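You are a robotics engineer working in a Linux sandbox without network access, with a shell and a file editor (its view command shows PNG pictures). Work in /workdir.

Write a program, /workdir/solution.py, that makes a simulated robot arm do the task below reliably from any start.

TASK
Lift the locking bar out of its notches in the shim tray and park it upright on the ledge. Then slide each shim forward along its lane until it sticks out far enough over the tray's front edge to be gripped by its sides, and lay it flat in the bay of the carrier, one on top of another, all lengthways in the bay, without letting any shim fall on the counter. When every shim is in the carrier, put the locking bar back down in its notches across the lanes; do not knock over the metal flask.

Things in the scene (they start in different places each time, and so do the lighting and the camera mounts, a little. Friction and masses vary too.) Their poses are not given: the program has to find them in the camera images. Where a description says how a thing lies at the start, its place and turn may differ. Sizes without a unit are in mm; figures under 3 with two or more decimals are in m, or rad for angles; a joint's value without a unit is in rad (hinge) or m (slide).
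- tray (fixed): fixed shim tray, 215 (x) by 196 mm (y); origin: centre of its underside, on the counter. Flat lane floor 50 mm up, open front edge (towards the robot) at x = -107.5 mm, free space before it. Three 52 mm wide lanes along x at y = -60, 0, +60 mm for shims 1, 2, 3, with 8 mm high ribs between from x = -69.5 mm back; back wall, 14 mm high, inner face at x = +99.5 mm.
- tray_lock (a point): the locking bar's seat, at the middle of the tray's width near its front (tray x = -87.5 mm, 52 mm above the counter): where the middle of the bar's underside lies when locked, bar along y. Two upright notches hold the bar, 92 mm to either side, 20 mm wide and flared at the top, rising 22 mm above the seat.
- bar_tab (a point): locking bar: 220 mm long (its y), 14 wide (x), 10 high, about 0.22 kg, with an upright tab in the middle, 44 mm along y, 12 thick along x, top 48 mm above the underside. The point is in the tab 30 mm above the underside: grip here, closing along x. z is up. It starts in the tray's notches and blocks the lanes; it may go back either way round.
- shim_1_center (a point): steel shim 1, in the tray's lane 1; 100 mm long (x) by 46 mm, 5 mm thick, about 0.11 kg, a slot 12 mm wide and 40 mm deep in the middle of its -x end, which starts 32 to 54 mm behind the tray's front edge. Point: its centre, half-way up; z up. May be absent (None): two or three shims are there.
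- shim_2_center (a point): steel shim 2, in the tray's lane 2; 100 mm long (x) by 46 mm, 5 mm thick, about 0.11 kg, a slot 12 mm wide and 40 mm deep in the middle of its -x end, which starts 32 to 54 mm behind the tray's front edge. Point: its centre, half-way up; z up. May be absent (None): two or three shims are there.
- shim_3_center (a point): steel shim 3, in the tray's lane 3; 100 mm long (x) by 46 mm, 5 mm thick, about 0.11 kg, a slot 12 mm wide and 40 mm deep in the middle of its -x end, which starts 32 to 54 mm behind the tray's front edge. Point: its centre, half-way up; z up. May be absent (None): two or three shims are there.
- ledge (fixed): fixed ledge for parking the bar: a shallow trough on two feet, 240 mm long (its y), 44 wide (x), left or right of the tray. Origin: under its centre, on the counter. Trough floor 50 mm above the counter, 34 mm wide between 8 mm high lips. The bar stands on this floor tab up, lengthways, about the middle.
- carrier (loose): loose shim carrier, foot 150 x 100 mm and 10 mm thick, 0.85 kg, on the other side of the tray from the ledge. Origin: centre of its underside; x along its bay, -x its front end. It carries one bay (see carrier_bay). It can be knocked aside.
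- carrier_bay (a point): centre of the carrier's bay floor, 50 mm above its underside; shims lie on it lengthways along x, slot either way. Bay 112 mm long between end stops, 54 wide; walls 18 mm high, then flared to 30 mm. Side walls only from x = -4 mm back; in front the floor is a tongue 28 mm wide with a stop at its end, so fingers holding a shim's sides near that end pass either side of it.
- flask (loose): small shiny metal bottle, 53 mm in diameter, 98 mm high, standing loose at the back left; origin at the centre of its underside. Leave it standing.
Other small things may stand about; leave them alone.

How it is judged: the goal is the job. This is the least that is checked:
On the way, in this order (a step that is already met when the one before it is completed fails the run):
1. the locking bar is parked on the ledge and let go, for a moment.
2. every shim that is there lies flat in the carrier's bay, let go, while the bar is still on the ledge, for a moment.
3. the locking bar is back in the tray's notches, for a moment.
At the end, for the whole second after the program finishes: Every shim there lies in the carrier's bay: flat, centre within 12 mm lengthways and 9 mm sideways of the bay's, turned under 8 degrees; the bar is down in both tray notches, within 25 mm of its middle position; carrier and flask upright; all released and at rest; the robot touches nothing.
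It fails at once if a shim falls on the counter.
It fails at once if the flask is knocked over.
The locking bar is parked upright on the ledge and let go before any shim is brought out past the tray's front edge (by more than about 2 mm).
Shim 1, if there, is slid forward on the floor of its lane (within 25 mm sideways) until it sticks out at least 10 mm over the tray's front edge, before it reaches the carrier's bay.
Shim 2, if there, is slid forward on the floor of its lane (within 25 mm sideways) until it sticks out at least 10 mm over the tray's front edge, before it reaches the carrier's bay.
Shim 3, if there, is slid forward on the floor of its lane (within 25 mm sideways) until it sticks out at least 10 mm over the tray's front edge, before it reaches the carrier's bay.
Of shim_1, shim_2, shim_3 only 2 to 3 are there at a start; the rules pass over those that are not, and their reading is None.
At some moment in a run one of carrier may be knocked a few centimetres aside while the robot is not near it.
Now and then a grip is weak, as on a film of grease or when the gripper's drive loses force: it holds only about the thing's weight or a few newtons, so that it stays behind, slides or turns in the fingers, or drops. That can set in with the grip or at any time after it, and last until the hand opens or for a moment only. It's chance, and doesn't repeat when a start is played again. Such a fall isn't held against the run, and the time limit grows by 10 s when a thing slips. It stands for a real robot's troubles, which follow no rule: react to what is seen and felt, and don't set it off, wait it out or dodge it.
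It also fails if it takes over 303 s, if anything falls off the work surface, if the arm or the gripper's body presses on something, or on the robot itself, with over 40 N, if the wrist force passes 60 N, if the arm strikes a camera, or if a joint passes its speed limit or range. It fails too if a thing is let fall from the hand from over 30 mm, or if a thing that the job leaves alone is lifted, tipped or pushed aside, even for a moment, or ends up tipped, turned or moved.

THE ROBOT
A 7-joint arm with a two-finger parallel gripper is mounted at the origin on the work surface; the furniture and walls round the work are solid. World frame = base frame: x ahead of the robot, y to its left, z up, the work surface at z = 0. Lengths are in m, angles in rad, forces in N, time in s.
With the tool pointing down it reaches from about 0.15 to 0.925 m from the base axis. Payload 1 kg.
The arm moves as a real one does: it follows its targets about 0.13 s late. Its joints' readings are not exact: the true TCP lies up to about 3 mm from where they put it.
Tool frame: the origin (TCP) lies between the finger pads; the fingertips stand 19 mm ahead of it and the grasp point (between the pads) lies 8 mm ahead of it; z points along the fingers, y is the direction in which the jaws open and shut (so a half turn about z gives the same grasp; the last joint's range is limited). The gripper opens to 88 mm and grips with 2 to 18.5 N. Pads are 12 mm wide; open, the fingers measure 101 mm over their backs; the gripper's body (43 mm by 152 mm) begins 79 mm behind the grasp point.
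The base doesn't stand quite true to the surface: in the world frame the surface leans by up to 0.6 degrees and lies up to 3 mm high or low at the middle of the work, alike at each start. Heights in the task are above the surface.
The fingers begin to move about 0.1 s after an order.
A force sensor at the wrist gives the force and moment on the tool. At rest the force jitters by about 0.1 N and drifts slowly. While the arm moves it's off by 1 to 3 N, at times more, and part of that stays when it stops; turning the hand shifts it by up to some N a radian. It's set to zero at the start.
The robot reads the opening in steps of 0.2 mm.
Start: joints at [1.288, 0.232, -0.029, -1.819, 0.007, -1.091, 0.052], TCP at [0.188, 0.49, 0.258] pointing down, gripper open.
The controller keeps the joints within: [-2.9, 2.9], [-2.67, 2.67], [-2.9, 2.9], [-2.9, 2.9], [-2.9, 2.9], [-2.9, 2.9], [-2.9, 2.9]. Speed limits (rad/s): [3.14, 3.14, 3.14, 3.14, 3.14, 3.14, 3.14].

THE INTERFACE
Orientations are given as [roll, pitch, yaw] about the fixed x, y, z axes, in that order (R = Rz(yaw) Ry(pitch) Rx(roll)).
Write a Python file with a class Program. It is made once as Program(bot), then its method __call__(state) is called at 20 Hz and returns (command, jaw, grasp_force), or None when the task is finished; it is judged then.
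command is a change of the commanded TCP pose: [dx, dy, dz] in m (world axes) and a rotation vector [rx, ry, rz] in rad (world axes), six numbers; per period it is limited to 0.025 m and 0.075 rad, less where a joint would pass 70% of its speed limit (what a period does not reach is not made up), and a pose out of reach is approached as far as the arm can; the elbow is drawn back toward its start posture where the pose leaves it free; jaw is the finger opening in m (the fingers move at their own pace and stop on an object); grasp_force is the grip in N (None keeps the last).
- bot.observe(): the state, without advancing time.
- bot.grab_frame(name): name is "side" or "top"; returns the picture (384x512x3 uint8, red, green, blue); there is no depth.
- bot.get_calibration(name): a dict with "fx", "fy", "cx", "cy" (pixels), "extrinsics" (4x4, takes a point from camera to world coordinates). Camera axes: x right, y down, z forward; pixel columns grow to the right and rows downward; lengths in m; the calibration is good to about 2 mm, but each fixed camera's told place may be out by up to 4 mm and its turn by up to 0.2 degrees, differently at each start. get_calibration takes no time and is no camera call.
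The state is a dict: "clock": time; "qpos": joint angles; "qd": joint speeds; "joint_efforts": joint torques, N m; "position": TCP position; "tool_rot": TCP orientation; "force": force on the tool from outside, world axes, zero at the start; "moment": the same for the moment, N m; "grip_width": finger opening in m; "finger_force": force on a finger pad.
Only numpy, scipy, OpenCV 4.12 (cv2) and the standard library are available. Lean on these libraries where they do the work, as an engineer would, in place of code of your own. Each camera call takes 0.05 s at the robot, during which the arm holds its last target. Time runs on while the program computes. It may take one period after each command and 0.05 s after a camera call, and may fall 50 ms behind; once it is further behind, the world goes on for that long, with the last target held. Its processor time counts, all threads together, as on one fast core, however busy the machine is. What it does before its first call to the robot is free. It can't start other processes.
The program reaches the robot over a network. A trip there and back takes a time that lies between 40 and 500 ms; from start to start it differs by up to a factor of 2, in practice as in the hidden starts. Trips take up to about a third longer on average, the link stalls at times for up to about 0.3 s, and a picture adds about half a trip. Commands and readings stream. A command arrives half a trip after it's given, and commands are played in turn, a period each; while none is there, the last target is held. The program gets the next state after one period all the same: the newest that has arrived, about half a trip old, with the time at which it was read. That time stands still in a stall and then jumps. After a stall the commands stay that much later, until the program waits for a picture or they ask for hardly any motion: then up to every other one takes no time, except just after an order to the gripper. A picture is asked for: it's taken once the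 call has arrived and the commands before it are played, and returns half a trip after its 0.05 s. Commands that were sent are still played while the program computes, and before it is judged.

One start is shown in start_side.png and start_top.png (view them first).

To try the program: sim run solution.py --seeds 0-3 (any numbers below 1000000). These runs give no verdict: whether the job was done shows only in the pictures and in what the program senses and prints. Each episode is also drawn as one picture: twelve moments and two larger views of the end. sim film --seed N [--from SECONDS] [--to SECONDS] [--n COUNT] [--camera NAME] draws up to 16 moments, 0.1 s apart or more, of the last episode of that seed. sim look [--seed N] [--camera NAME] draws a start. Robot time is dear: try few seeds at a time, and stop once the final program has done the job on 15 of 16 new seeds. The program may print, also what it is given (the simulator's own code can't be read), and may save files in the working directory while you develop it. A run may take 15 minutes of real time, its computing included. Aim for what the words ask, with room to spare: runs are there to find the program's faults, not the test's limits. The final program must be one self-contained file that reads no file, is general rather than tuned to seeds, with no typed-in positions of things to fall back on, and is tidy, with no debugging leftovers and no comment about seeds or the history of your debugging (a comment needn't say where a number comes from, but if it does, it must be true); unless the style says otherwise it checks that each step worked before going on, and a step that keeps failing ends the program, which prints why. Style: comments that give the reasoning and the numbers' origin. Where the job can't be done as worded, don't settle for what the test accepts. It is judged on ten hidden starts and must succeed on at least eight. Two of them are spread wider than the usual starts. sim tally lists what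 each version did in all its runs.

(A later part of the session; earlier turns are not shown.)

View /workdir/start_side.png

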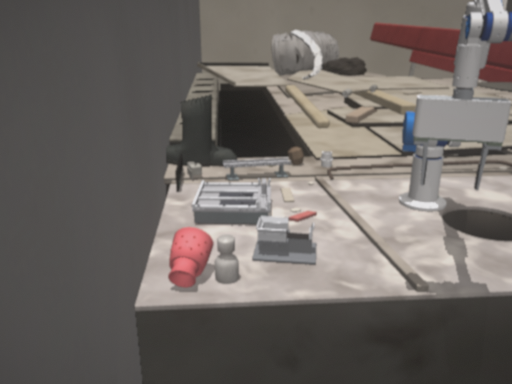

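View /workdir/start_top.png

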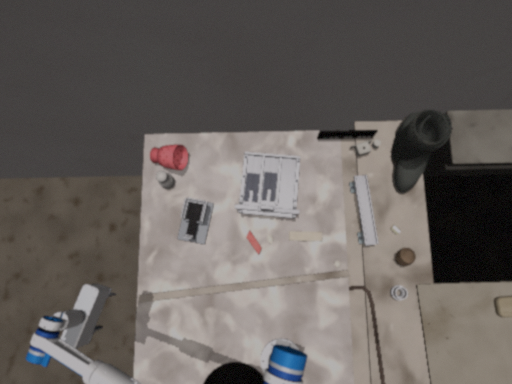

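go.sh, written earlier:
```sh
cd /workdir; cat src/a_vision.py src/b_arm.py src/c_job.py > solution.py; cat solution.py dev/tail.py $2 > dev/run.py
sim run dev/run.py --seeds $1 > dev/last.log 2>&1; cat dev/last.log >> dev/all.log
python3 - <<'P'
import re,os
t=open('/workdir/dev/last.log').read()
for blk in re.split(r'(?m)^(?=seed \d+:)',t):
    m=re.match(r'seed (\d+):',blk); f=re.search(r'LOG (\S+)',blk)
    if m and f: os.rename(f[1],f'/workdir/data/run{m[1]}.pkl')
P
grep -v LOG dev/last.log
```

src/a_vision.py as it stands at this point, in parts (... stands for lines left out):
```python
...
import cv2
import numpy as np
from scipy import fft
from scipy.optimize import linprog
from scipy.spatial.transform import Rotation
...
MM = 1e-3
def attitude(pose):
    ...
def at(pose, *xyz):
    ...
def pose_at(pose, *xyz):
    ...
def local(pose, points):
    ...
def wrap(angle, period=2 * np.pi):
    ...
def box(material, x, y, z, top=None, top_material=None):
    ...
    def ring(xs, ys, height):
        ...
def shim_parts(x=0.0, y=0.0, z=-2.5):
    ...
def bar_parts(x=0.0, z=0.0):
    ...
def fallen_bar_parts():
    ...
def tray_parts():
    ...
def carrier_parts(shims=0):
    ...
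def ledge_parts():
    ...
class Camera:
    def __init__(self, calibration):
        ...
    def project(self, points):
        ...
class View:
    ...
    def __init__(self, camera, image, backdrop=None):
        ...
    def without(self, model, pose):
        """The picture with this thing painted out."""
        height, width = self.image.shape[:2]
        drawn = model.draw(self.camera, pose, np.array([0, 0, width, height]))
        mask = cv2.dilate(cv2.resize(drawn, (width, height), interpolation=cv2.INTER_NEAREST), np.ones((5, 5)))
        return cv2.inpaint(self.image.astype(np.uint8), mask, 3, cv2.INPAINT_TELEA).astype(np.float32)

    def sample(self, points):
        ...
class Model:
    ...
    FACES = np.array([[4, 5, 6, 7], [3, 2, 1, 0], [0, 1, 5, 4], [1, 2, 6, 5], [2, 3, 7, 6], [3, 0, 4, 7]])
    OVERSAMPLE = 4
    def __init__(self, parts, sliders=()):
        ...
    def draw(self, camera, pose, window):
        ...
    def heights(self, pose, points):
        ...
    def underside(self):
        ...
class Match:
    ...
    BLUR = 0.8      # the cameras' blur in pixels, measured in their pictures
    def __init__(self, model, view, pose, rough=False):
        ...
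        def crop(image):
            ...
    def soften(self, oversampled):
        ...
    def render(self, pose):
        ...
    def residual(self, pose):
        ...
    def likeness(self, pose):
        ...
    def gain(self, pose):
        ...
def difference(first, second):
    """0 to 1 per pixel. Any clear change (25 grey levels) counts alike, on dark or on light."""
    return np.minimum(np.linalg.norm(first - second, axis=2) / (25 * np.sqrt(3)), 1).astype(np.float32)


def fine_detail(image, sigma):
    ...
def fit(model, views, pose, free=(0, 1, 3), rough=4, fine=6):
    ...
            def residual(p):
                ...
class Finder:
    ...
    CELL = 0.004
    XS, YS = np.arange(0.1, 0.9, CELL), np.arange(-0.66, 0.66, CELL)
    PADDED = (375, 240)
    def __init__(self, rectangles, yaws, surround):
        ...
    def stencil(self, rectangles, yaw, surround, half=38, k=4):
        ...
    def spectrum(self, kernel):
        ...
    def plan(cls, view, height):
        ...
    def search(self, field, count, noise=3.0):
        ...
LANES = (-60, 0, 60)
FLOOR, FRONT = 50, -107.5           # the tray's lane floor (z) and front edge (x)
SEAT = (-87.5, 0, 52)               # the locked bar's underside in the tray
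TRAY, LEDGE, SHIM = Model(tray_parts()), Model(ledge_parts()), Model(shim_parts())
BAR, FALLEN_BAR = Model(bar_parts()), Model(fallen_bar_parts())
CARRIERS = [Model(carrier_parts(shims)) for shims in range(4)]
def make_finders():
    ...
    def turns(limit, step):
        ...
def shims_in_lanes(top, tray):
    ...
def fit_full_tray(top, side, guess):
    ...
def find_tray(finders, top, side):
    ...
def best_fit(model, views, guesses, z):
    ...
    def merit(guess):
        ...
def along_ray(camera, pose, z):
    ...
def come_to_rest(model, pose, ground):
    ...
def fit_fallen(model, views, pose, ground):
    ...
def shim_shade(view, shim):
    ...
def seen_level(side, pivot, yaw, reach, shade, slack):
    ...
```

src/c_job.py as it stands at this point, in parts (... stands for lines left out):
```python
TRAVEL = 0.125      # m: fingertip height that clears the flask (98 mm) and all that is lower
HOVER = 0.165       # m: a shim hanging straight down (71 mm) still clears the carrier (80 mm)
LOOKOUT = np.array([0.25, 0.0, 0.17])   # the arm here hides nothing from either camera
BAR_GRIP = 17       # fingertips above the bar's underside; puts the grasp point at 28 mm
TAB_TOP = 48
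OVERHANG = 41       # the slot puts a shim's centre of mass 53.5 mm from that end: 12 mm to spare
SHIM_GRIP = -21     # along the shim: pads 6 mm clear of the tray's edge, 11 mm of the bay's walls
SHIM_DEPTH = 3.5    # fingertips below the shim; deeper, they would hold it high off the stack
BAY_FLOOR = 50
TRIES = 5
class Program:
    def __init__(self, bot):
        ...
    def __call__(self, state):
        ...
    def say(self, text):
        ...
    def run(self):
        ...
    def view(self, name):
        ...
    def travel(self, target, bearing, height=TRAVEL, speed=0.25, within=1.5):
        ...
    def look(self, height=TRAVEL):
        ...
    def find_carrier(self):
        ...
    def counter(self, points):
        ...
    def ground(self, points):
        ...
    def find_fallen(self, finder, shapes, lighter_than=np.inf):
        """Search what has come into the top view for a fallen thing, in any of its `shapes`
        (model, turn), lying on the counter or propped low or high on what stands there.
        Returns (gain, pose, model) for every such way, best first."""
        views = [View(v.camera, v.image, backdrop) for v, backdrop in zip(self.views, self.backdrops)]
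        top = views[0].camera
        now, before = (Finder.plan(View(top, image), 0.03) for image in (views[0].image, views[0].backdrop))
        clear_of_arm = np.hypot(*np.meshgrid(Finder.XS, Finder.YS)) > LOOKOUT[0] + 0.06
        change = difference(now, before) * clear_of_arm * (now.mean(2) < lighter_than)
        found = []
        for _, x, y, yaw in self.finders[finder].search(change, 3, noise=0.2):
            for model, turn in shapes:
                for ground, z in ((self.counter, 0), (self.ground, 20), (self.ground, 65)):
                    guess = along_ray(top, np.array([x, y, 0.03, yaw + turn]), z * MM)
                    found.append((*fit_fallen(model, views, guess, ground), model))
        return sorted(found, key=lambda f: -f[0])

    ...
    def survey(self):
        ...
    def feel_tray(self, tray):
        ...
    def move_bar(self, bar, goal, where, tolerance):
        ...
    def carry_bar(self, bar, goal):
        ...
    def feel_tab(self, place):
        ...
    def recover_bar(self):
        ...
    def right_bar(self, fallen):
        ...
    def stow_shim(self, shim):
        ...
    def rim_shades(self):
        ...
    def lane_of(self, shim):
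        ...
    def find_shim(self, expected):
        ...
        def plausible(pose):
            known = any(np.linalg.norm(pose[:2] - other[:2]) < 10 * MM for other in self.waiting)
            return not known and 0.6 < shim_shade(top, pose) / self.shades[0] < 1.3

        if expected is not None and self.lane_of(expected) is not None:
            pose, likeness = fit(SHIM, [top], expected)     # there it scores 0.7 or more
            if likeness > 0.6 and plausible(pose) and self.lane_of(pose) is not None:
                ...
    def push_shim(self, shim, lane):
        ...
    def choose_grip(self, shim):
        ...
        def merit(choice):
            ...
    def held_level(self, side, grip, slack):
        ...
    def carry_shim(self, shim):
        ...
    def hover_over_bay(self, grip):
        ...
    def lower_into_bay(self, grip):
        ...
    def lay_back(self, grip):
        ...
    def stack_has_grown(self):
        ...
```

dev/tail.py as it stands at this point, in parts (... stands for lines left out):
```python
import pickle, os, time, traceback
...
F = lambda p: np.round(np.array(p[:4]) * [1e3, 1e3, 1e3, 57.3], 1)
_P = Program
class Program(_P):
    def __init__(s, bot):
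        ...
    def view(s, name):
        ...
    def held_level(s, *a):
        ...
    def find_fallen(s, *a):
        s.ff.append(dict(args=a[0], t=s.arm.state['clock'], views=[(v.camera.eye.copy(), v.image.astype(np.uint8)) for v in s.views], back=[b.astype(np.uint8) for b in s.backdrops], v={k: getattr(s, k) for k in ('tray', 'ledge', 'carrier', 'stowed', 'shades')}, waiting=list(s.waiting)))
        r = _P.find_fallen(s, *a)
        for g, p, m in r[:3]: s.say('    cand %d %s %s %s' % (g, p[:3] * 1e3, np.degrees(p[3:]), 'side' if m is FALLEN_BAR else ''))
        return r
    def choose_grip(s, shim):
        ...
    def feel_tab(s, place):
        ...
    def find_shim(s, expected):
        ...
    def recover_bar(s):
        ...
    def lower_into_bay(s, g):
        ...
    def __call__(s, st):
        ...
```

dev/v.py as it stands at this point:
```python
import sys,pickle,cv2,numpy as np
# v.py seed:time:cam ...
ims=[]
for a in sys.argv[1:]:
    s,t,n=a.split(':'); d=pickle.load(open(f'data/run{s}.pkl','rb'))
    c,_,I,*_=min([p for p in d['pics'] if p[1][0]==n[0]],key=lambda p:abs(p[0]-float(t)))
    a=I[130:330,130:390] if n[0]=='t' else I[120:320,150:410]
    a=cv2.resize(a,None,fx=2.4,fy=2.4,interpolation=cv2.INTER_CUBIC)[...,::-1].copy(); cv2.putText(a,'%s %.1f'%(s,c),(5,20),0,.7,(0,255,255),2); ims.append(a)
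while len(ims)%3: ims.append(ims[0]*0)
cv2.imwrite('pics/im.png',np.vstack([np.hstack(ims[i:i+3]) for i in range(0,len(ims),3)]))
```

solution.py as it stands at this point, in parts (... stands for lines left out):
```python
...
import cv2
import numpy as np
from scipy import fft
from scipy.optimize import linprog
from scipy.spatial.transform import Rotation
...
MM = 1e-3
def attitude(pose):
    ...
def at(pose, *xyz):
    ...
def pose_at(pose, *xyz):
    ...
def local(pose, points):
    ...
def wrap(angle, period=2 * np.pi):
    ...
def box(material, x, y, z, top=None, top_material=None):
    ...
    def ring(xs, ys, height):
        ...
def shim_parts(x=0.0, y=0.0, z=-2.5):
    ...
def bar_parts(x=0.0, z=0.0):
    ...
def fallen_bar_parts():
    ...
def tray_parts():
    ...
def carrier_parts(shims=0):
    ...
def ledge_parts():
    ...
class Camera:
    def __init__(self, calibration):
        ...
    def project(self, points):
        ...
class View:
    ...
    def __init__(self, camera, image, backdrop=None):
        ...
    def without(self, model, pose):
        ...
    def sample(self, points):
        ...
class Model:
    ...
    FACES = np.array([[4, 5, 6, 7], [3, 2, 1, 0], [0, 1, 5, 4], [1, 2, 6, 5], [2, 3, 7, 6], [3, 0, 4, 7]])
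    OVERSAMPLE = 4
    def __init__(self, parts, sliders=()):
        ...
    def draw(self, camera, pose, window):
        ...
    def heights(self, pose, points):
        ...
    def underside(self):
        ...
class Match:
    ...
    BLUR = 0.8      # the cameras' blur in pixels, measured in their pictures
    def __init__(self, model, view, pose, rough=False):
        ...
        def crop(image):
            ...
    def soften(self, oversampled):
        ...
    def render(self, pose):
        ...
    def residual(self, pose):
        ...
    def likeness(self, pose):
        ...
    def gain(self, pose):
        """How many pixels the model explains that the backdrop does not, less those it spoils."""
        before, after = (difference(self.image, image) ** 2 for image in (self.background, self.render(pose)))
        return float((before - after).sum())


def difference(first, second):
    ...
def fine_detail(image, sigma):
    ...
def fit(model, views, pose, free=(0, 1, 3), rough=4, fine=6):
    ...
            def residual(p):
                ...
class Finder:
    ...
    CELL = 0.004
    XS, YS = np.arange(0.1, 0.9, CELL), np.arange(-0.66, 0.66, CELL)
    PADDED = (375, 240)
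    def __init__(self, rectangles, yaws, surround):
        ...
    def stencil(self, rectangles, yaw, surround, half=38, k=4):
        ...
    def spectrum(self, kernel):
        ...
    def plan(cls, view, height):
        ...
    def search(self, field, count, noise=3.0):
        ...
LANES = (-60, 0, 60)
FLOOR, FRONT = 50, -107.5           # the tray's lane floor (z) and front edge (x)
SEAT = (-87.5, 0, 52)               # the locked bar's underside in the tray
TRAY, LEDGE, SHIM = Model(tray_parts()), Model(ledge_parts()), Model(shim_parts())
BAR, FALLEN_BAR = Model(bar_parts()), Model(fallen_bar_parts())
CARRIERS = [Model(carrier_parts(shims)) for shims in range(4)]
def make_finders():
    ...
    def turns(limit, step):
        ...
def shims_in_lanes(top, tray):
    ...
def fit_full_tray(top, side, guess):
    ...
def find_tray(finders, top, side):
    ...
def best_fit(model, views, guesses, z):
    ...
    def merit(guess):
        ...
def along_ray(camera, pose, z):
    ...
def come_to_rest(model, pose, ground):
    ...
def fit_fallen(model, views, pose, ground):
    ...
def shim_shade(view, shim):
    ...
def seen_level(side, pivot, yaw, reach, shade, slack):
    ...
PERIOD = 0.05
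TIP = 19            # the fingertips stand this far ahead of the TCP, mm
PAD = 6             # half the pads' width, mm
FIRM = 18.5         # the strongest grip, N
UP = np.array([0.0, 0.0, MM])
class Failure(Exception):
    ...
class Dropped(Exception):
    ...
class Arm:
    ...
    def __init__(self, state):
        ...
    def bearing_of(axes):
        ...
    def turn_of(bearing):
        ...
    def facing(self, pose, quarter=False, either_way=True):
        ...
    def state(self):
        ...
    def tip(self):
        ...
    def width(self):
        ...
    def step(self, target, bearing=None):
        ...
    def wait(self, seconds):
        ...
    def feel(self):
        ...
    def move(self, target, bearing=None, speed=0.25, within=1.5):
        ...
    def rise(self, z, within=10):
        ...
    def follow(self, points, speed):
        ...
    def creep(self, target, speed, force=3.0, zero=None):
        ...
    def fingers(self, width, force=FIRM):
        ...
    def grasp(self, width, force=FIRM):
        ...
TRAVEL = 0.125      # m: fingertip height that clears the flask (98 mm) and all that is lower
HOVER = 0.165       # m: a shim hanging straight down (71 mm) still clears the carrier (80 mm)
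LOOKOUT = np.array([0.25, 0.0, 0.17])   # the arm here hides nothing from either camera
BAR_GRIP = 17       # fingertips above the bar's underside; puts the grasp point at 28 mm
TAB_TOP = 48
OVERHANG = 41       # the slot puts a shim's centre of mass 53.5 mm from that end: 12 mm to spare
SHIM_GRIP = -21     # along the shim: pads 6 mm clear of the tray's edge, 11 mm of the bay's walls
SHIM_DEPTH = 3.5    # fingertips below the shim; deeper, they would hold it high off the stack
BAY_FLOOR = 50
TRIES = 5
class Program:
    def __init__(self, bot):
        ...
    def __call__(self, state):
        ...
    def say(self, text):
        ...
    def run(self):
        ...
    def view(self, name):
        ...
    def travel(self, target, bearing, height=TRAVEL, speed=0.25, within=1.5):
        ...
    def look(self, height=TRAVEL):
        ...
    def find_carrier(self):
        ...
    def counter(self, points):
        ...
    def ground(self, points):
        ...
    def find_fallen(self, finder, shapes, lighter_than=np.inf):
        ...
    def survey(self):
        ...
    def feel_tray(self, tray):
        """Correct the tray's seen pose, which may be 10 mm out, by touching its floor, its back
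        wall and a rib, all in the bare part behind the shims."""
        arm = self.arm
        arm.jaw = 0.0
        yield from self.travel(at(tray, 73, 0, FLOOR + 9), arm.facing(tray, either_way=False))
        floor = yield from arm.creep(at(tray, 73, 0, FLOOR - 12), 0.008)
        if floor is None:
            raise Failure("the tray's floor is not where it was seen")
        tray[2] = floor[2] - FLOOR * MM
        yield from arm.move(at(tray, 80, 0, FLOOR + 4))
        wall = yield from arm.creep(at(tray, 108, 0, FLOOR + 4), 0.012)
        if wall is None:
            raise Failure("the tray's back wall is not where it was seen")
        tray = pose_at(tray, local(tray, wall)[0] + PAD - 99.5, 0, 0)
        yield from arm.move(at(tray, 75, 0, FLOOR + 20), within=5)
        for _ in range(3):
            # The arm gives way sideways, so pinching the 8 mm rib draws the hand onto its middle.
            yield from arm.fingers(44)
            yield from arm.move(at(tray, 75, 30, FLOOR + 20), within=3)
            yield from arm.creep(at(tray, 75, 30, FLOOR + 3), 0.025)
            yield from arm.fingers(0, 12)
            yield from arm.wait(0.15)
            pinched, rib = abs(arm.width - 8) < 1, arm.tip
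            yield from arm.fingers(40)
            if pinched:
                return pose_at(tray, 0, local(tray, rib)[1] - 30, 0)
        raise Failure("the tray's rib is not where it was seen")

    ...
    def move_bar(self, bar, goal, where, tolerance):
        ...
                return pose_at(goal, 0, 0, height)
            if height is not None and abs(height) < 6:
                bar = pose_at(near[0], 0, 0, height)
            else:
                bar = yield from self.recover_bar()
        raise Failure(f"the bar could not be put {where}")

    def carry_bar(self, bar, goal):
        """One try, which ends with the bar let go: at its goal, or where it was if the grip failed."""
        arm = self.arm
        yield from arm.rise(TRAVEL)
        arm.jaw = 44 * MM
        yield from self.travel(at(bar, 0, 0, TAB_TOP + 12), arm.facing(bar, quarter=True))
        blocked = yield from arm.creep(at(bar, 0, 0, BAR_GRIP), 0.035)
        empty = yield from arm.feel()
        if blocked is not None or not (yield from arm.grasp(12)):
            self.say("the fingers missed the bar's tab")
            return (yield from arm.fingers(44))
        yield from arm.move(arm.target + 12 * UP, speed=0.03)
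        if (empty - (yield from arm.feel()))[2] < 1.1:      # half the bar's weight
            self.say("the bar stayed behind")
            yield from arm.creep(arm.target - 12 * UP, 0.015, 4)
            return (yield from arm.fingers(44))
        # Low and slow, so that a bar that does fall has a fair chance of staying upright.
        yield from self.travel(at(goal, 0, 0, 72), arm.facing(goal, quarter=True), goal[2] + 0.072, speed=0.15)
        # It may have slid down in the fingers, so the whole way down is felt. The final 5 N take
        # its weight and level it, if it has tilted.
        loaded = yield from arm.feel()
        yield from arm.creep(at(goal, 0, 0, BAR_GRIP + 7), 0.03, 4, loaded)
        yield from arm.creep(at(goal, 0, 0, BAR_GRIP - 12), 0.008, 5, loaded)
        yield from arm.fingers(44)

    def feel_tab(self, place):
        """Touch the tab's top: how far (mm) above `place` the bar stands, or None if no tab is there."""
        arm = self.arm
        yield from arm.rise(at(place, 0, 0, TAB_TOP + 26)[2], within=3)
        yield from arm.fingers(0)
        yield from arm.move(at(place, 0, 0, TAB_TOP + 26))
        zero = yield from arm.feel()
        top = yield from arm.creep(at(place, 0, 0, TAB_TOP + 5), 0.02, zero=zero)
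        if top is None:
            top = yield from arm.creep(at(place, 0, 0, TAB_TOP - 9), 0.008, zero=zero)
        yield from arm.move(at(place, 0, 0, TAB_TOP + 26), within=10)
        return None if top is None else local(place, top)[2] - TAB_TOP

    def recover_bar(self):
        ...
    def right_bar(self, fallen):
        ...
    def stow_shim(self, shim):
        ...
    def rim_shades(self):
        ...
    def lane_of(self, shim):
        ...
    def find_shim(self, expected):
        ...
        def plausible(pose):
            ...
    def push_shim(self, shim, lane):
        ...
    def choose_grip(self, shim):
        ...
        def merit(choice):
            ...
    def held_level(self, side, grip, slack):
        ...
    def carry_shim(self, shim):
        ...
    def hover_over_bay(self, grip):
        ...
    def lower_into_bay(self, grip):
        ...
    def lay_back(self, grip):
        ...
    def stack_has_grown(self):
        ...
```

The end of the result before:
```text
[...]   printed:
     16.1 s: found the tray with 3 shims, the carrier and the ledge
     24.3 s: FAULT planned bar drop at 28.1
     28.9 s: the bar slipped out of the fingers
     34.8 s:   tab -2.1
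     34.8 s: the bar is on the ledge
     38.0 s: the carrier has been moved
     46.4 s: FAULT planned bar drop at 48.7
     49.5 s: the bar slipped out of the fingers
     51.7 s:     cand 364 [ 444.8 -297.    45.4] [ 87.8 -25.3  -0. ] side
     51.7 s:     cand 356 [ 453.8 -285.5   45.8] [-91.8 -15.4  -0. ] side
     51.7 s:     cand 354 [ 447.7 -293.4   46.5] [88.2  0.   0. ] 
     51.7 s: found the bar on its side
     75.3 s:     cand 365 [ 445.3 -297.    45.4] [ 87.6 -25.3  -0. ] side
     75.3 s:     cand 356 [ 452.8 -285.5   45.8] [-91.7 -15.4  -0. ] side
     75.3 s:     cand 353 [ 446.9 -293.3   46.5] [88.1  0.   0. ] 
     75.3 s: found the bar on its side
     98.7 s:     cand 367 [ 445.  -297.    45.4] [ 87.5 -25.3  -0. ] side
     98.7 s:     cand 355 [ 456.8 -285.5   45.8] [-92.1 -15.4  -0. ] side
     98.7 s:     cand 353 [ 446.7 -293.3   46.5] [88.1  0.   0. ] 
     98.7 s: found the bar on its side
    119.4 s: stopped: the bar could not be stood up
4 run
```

```bash
cd /workdir; python3 dev/v.py 17:38:t 17:51:t 17:75:t 17:38:s 17:51:s 17:75:s; sim film --seed 17 --from 48.4 --to 72 --n 12
```

View /workdir/pics/im.png

```text
picture: /workdir/pics/part_1_17.png
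```

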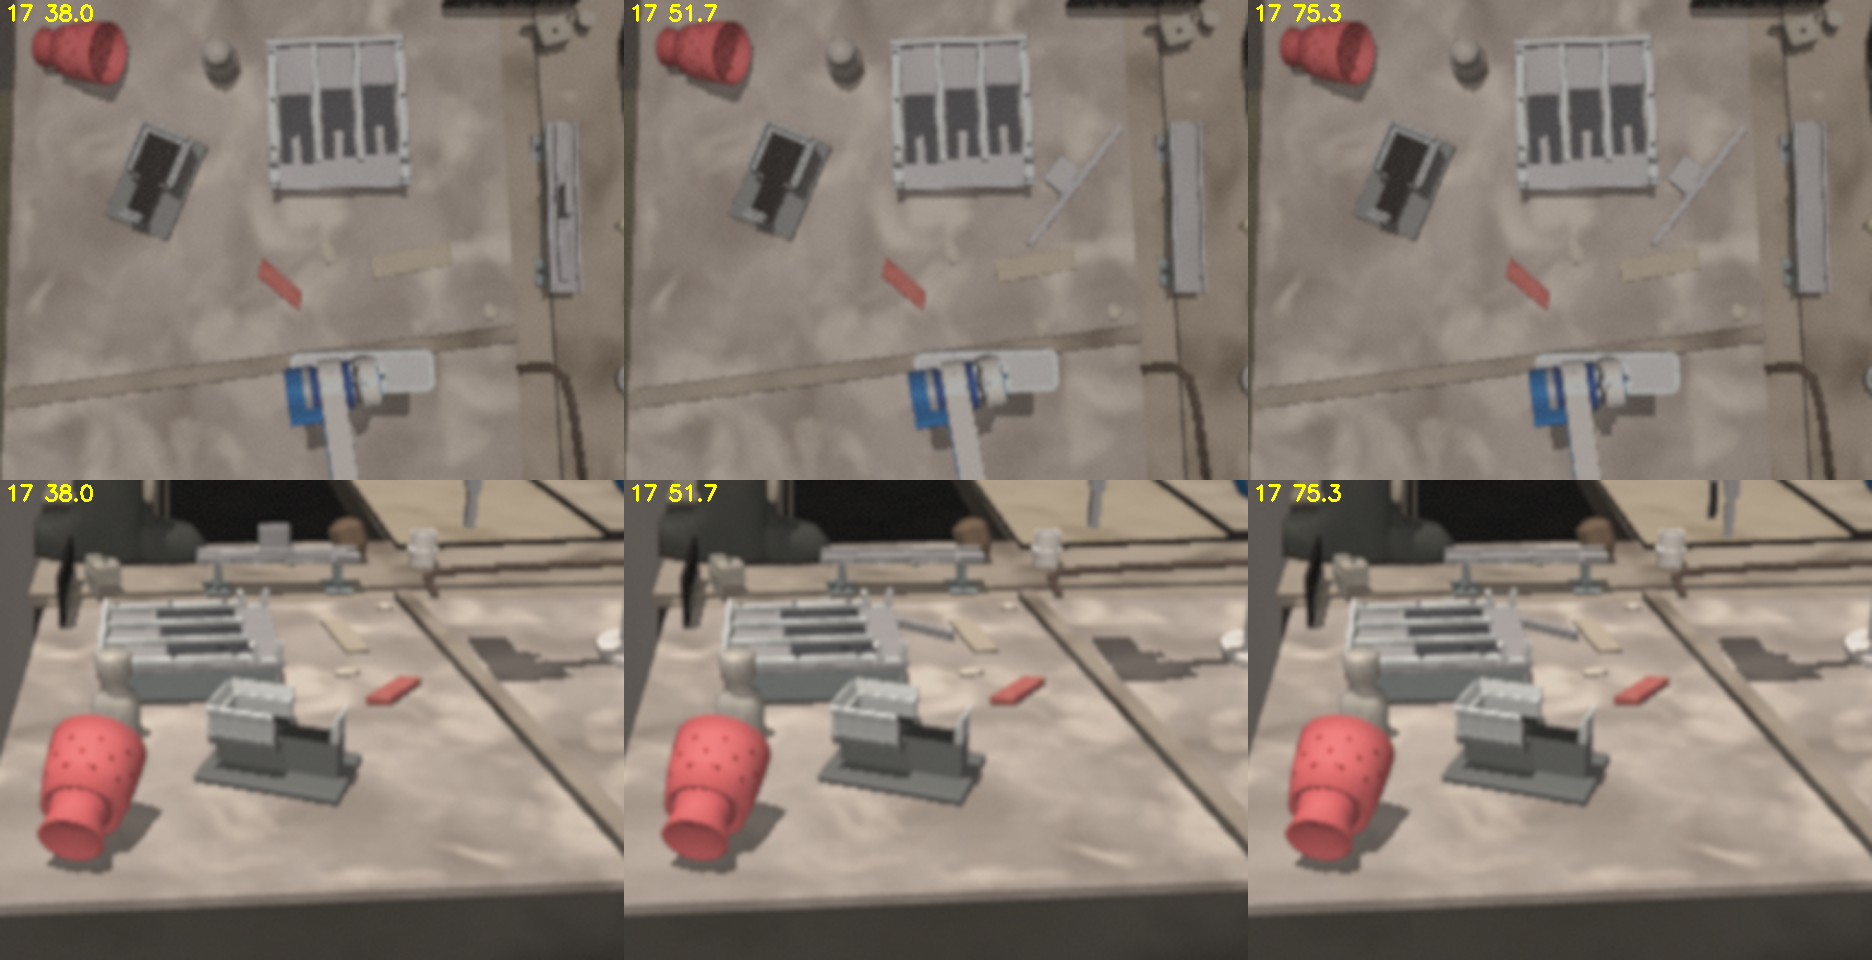

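```bash
cd /workdir; python3 - <<'E'
s=open('src/a_vision.py').read()
def rep(a,b):
    global s
    assert a in s,a
    s=s.replace(a,b)
rep('''        """The picture with this thing painted out."""''','''        """The picture with this thing, and a margin for its shadow, marked as unknown (NaN)."""''')
rep('''np.ones((5, 5)))
        return cv2.inpaint(self.image.astype(np.uint8), mask, 3, cv2.INPAINT_TELEA).astype(np.float32)''','''np.ones((7, 7)))
        return np.where(mask[..., None] > 0, np.float32(np.nan), self.image)''')
rep("Any clear change (25 grey levels) counts alike, on dark or on light.","Any clear change counts alike; 14 grey levels is seven times the noise.")
rep("(25 * np.sqrt(3))","(14 * np.sqrt(3))")
open('src/a_vision.py','w').write(s)
s=open('src/c_job.py').read()
rep('''        views = [View(v.camera, v.image, backdrop) for v, backdrop in zip(self.views, self.backdrops)]''','''        views = [View(view.camera, view.image, np.where(np.isnan(backdrop), view.image, backdrop))
                 for view, backdrop in zip(self.views, self.backdrops)]''')
rep(" and plausible(pose) and self.lane_of(pose) is not None:"," and plausible(pose):")
open('src/c_job.py','w').write(s)
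s=open('dev/tail.py').read()
s=s.replace("b.astype(np.uint8) for b in s.backdrops","b.astype(np.float16) for b in s.backdrops")
open('dev/tail.py','w').write(s)
E
cat dev/fault.py - > dev/f2.py <<'E'
    def stow_shim(s, shim):
        yield from s.look()
MAXF=2; PROB=1; KINDS={'bar':['drop']}; TIMES={'bar':(1.5,3.2)}
E
bash dev/go.sh 17-20 dev/f2.py | grep -v drawn
```

```text
seed 17: ran (95.37 s, 10.18 s of it while the program computed)
  peaks (forces smoothed over 0.04 s; joint_speed as a share of its limit): {'wrist_N': 9.12, 'joint_speed': 0.46}
  printed:
     16.2 s: found the tray with 3 shims, the carrier and the ledge
     25.3 s: FAULT planned bar drop at 28.1
     28.8 s: the bar slipped out of the fingers
     32.9 s: the carrier has been moved
     32.9 s:     cand 134 [ 483.5 -211.5   -3.3] [-81.7   1.5  -0. ] side
     32.9 s:     cand 134 [ 483.5 -211.5   -3.3] [-81.7   1.5  -0. ] side
     32.9 s:     cand 134 [ 483.5 -211.5   -3.3] [-81.7   1.5  -0. ] side
     32.9 s: found the bar on its side
     54.0 s:     cand 121 [ 482.1 -205.8   -3.5] [-80.9   0.    0. ] 
     54.0 s:     cand 121 [ 482.1 -205.8   -3.5] [-80.9   0.    0. ] 
     54.0 s:     cand 121 [ 482.1 -205.8   -3.5] [-80.9   0.    0. ] 
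     54.0 s: found the bar standing
     54.0 s:   bar [ 482.1 -205.8   -3.5] [-80.9   0.    0. ]
     61.2 s: FAULT planned bar drop at 63.7
     64.4 s: the bar slipped out of the fingers
     69.4 s:   tab -2.2
     69.4 s: the bar is on the ledge
     93.5 s:   tab -0.1
     93.5 s: the bar is in its notches
     93.5 s: done
seed 18: ran (122.3 s, 11.22 s of it while the program computed)
  peaks (forces smoothed over 0.04 s; joint_speed as a share of its limit): {'wrist_N': 10.96, 'joint_speed': 0.7}
  printed:
     16.8 s: found the tray with 3 shims, the carrier and the ledge
     25.5 s: FAULT planned bar drop at 27.5
     28.2 s: the bar slipped out of the fingers
     31.3 s: the carrier has been moved
     31.3 s:     cand 391 [463.4   6.6  44.2] [-106.8   59.9   47.2] side
     31.3 s:     cand 331 [462.7   6.7  45.2] [-100.2   62.1   53.6] side
     31.3 s:     cand 174 [458.7  -1.7  34.3] [ 31.3  -1.9 -20.4] 
     31.3 s: found the bar on its side
     62.2 s:     cand 358 [462.9   7.1  45. ] [-103.4   61.1   50.4] side
     62.2 s:     cand 348 [462.4   7.1  45. ] [-104.   61.   50.] side
     62.2 s:     cand 172 [462.9  -2.6  -3.5] [32.2  0.   0. ] 
     62.2 s: found the bar on its side
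     93.0 s:     cand 420 [463.8   7.5  43.3] [-109.2   58.8   44.7] side
     93.0 s:     cand 335 [462.4   7.4  45.1] [-102.5   61.5   51.5] side
     93.0 s:     cand 170 [462.8  -2.7  -3.5] [32.3  0.   0. ] 
     93.0 s: found the bar on its side
    118.8 s: stopped: the bar could not be stood up
seed 19: ran (103.74 s, 9.12 s of it while the program computed)
  peaks (forces smoothed over 0.04 s; joint_speed as a share of its limit): {'wrist_N': 10.72, 'joint_speed': 0.52}
  printed:
     16.4 s: found the tray with 3 shims, the carrier and the ledge
     25.6 s: FAULT planned bar drop at 28.7
     29.4 s: the bar slipped out of the fingers
     36.4 s:   tab None
     39.7 s: the carrier has been moved
     39.7 s:     cand 209 [ 482.9 -253.    -3.3] [89.5  1.5  0. ] side
     39.7 s:     cand 209 [ 482.9 -253.    -3.3] [89.5  1.5 -0. ] side
     39.7 s:     cand 209 [ 482.9 -253.    -3.3] [89.5  1.5  0. ] side
     39.7 s: found the bar on its side
     58.6 s:     cand 294 [ 485.7 -255.4   -3.5] [-89.8   0.    0. ] 
     58.6 s:     cand 294 [ 485.7 -255.4   -3.5] [-89.8   0.    0. ] 
     58.6 s:     cand 294 [ 485.7 -255.4   -3.5] [-89.8   0.    0. ] 
     58.6 s: found the bar standing
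     58.6 s:   bar [ 485.7 -255.4   -3.5] [-89.8   0.    0. ]
     66.1 s: the fingers missed the bar's tab
     72.6 s:   tab -5.8
     76.2 s: the fingers missed the bar's tab
     82.2 s:   tab -0.0
     85.8 s: the fingers missed the bar's tab
     91.9 s:   tab -0.0
     95.4 s: the fingers missed the bar's tab
    101.5 s:   tab -0.0
    101.5 s: stopped: the bar could not be put on the ledge
seed 20: ran (36.6 s, 6.65 s of it while the program computed)
  peaks (forces smoothed over 0.04 s; joint_speed as a share of its limit): {'wrist_N': 9.09, 'joint_speed': 0.37}
  printed:
     16.1 s: found the tray with 3 shims, the carrier and the ledge
     25.3 s: FAULT planned bar drop at 27.9
     28.6 s: the bar slipped out of the fingers
     31.9 s:     cand -27 [ 538.6 -193.5   -3.3] [144.2   1.5   0. ] side
     31.9 s:     cand -34 [ 539.3 -192.3   -3.3] [144.1   1.5   0. ] side
     31.9 s:     cand -41 [ 539.7 -191.4   -3.3] [144.1   1.5   0. ] side
     31.9 s: stopped: the bar cannot be seen
4 run
```

```bash
cd /workdir; python3 dev/v.py 17:33:t 17:54:t 17:54:s 18:31:t 18:31:s 20:32:t 20:32:s 19:39:t 19:39:s 19:58:t 19:58:s 20:0:t; python3 dev/pl.py 19 60 76 >/dev/null; python3 dev/v.py 17:33:t 17:54:t 17:54:s 18:31:t 18:31:s 20:32:t 20:32:s 19:39:t 19:39:s 19:58:t 19:58:s 20:0:t
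```

View /workdir/pics/im.png

View /workdir/pics/tr.png

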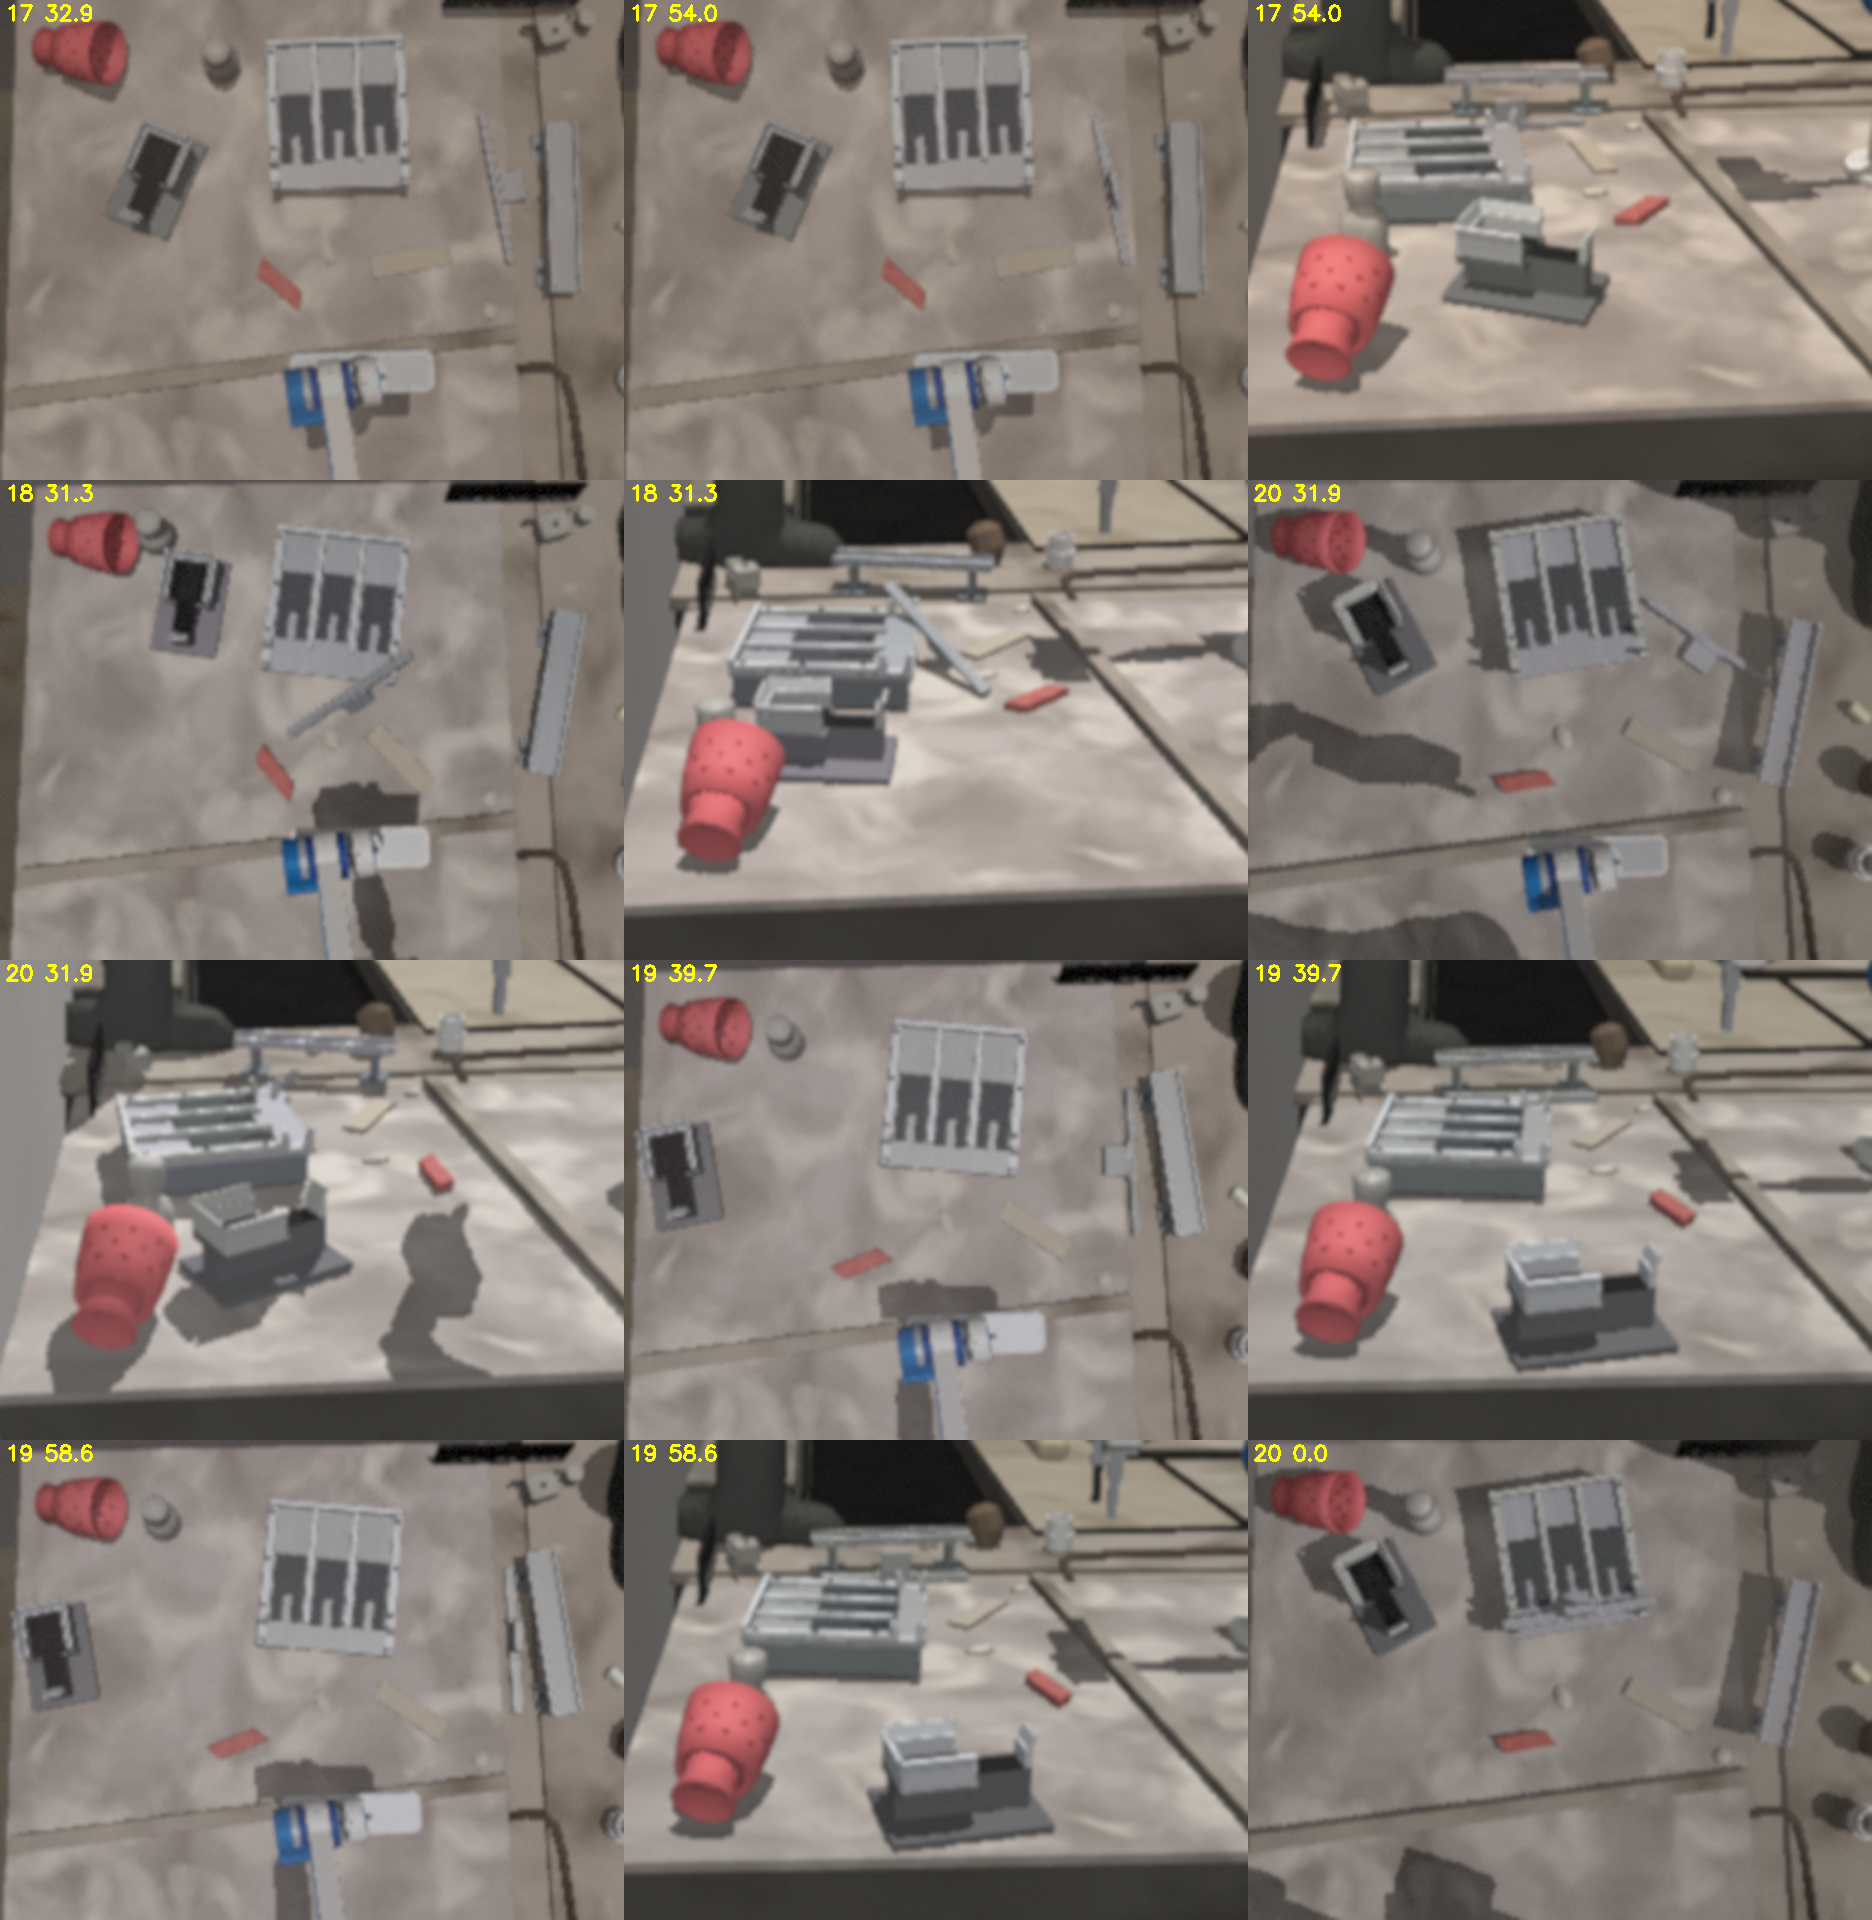

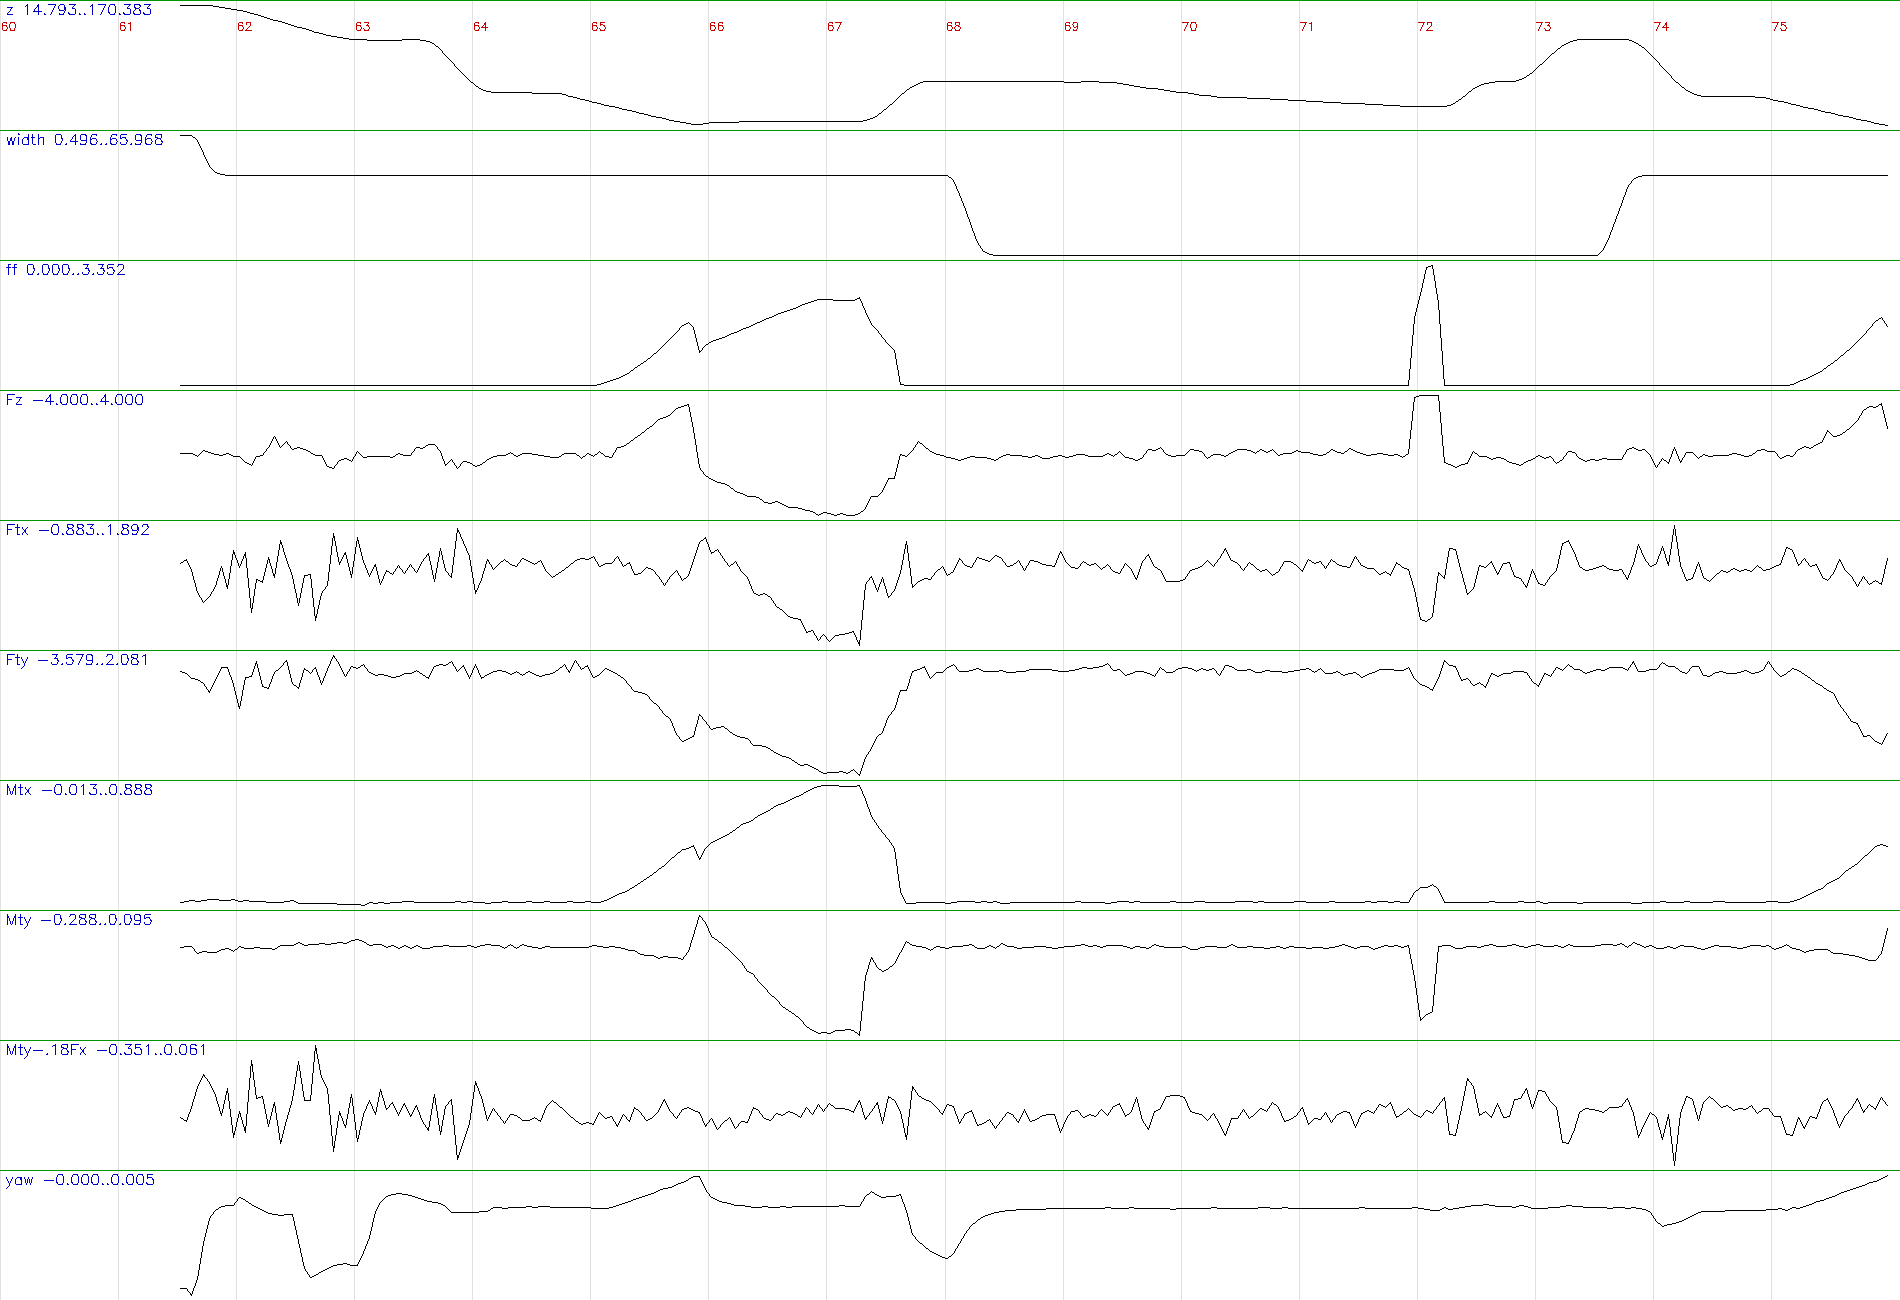

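```bash
cd /workdir; python3 - <<'E'
s=open('src/a_vision.py').read()
def rep(a,b):
    global s
    assert a in s,a
    s=s.replace(a,b)
rep('''        """How many pixels the model explains that the backdrop does not, less those it spoils."""''','''        """How many pixels the model explains that the backdrop does not. Those it spoils count
        against it only lightly, for the thing may be partly hidden or in shadow."""''')
rep("return float((before - after).sum())","return float(np.maximum(before - after, 0.25 * (before - after)).sum())")
open('src/a_vision.py','w').write(s)
s=open('src/c_job.py').read()
a=s.index("    def carry_bar"); b=s.index("    def feel_tab")
s=s[:a]+s[a:b].replace("44 * MM","32 * MM").replace("fingers(44)","fingers(32)")+s[b:]
open('src/c_job.py','w').write(s)
E
cat src/*.py > solution.py; cat > dev/off.py <<'E'
import sys,pickle; sys.path.insert(0,'.')
from solution import *
np.set_printoptions(suppress=True,precision=1,linewidth=200)
P=Program.__new__(Program); P.finders=make_finders()
for s in sys.argv[1:]:
    d=pickle.load(open(f'data/run{s}.pkl','rb'))
    for f in d['ff']:
        P.__dict__.update(f['v']); P.waiting=f['waiting']; P.views=[]
        for n,(eye,I) in zip(('top','side'),f['views']):
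            c=Camera(d['cal'][n]); c.eye=eye; P.views.append(View(c,I))
        P.backdrops=[b.astype(np.float32) for b in f['back']]
        r=P.find_fallen('bar',[(BAR,0),(FALLEN_BAR,0),(FALLEN_BAR,np.pi)]) if f['args']=='bar' else P.find_fallen('shim',[(SHIM,0),(SHIM,np.pi)],1.4*P.shades[0])
        print(s,f['t']); last=None;k=0
        for g,p,m in r:
            if last is None or abs(g-last)>3:
                print('   %d'%g,p[:3]*1e3,np.degrees(p[3:]),'side' if m is FALLEN_BAR else '', round(shim_shade(P.views[0],p)/P.shades[0],2)); k+=1
            last=g
            if k>3:break
E
python3 dev/off.py 17 19 20 18 10 11 12 13
```

```text
17 32.875
   307 [ 483.5 -211.5   -3.3] [-81.7   1.5  -0. ] side 1.74
   294 [ 486.9 -211.2   -3.3] [-81.8   1.5  -0. ] side 1.75
   252 [ 472.1 -213.3   -3.3] [-81.7   1.5  -0. ] side 1.69
   194 [ 488.  -221.3   -3.3] [98.2  1.5 -0. ] side 1.65
17 53.95
   265 [ 482.1 -205.8   -3.5] [-80.9   0.    0. ]  1.72
   260 [ 479.8 -206.2   -3.5] [-80.9   0.    0. ]  1.69
   226 [ 490.6 -204.3   -3.5] [-81.1   0.    0. ]  1.71
   143 [ 479.2 -198.2   -3.3] [-80.9   1.5   0. ] side 1.67
19 39.7167
   312 [ 482.9 -253.    -3.3] [89.5  1.5  0. ] side 1.83
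   308 [ 485.5 -252.9   -3.3] [89.4  1.5  0. ] side 1.83
   133 [ 482.9 -240.7   -3.5] [-89.6   0.    0. ]  1.69
   121 [ 436.4 -246.2   -3.5] [-90.4   0.    0. ]  1.49
19 58.6417
   382 [ 485.7 -255.4   -3.5] [-89.8   0.    0. ]  1.15
   355 [ 489.4 -255.5   -3.5] [-89.7   0.    0. ]  1.16
   245 [ 487.1 -250.7   -3.8] [-90.1 -31.   -0.1] side 1.07
   236 [ 488.  -250.7   -3.7] [-89.9 -31.   -0.8] side 1.06
20 31.9333
   194 [ 538.6 -193.5   -3.3] [144.2   1.5   0. ] side 2.04
   189 [ 539.3 -192.3   -3.3] [144.1   1.5   0. ] side 2.04
   184 [ 539.7 -191.4   -3.3] [144.1   1.5   0. ] side 2.04
   174 [ 540.4 -190.7   -3.3] [144.2   1.5  -0. ] side 2.03
18 31.3417
   442 [463.4   6.6  44.2] [-106.8   59.9   47.2] side 1.63
   406 [462.7   6.7  45.2] [-100.2   62.1   53.6] side 1.64
   294 [458.7  -1.7  34.3] [ 31.3  -1.9 -20.4]  1.96
   281 [462.6  -2.3  -3.5] [32.3  0.   0. ]  1.97
18 62.25
   423 [462.9   7.1  45. ] [-103.4   61.1   50.4] side 1.63
   292 [462.1  -3.6  38.5] [ 42.4 -27.5 -24.7]  1.95
   280 [462.9  -2.6  -3.5] [32.2  0.   0. ]  1.95
   239 [568.  290.5  -3.3] [-98.1   1.5   0. ] side 1.59
18 92.95
   460 [463.8   7.5  43.3] [-109.2   58.8   44.7] side 1.63
   409 [462.4   7.4  45.1] [-102.5   61.5   51.5] side 1.63
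   279 [462.8  -2.7  -3.5] [32.3  0.   0. ]  1.94
   241 [567.6 290.6  -3.3] [-98.1   1.5   0. ] side 1.59
10 59.5167
   361 [335.4 372.   -1.1] [-71.3   0.    0. ]  1.35
   258 [335.9 371.3  -1.1] [105.1   0.    0. ]  0.95
   192 [341.1 349.1  49.4] [-75.5  32.9 -17.2]  1.39
   184 [342.4 352.4  51.5] [-61.3  42.   -9.6]  1.37
10 80.1833
   359 [334.9 371.7  -1.1] [-70.2   0.    0. ]  1.34
   255 [336.8 371.9  -1.1] [103.   0.   0.]  0.89
   191 [339.4 347.2  48.2] [-70.6  36.1 -16.5]  1.39
   185 [341.6 352.1  51.4] [-61.3  42.   -9.4]  1.38
11 106.925
   531 [510.3  29.6  49.2] [5.2 0.  0. ]  1.0
   474 [513.2  29.9  49.2] [5.2 0.  0. ]  1.01
   414 [511.   29.2  49.2] [-174.7    0.     0. ]  1.16
   374 [515.2  29.9  49.2] [-174.5    0.     0. ]  1.14
12 95.05
   669 [490.3 207.2  -0.9] [-176.5    0.     0. ]  0.99
   536 [489.5 207.6  -0.9] [3.4 0.  0. ]  1.11
   530 [483.1 206.8  -0.9] [-176.4    0.     0. ]  1.0
   376 [473.  205.8  -0.9] [3.3 0.  0. ]  1.03
13 91.2833
   542 [ 413.1 -115.9   -1. ] [144.3   0.    0. ]  1.05
   539 [ 413.1 -115.7   -1. ] [144.2   0.    0. ]  1.05
   462 [ 412.9 -116.    -1. ] [-36.1   0.    0. ]  1.1
   400 [ 407.9 -112.1   -1. ] [-36.   0.   0.]  1.09
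13 106.0417
   710 [431.4 322.   -1. ] [84.6  0.   0. ]  0.95
   676 [431.8 325.2  -1. ] [85.1  0.   0. ]  0.95
   551 [429.5 304.1  -1. ] [85.8  0.   0. ]  0.99
   528 [429.4 304.7   7. ] [83.   7.7 -0.8]  0.99
```

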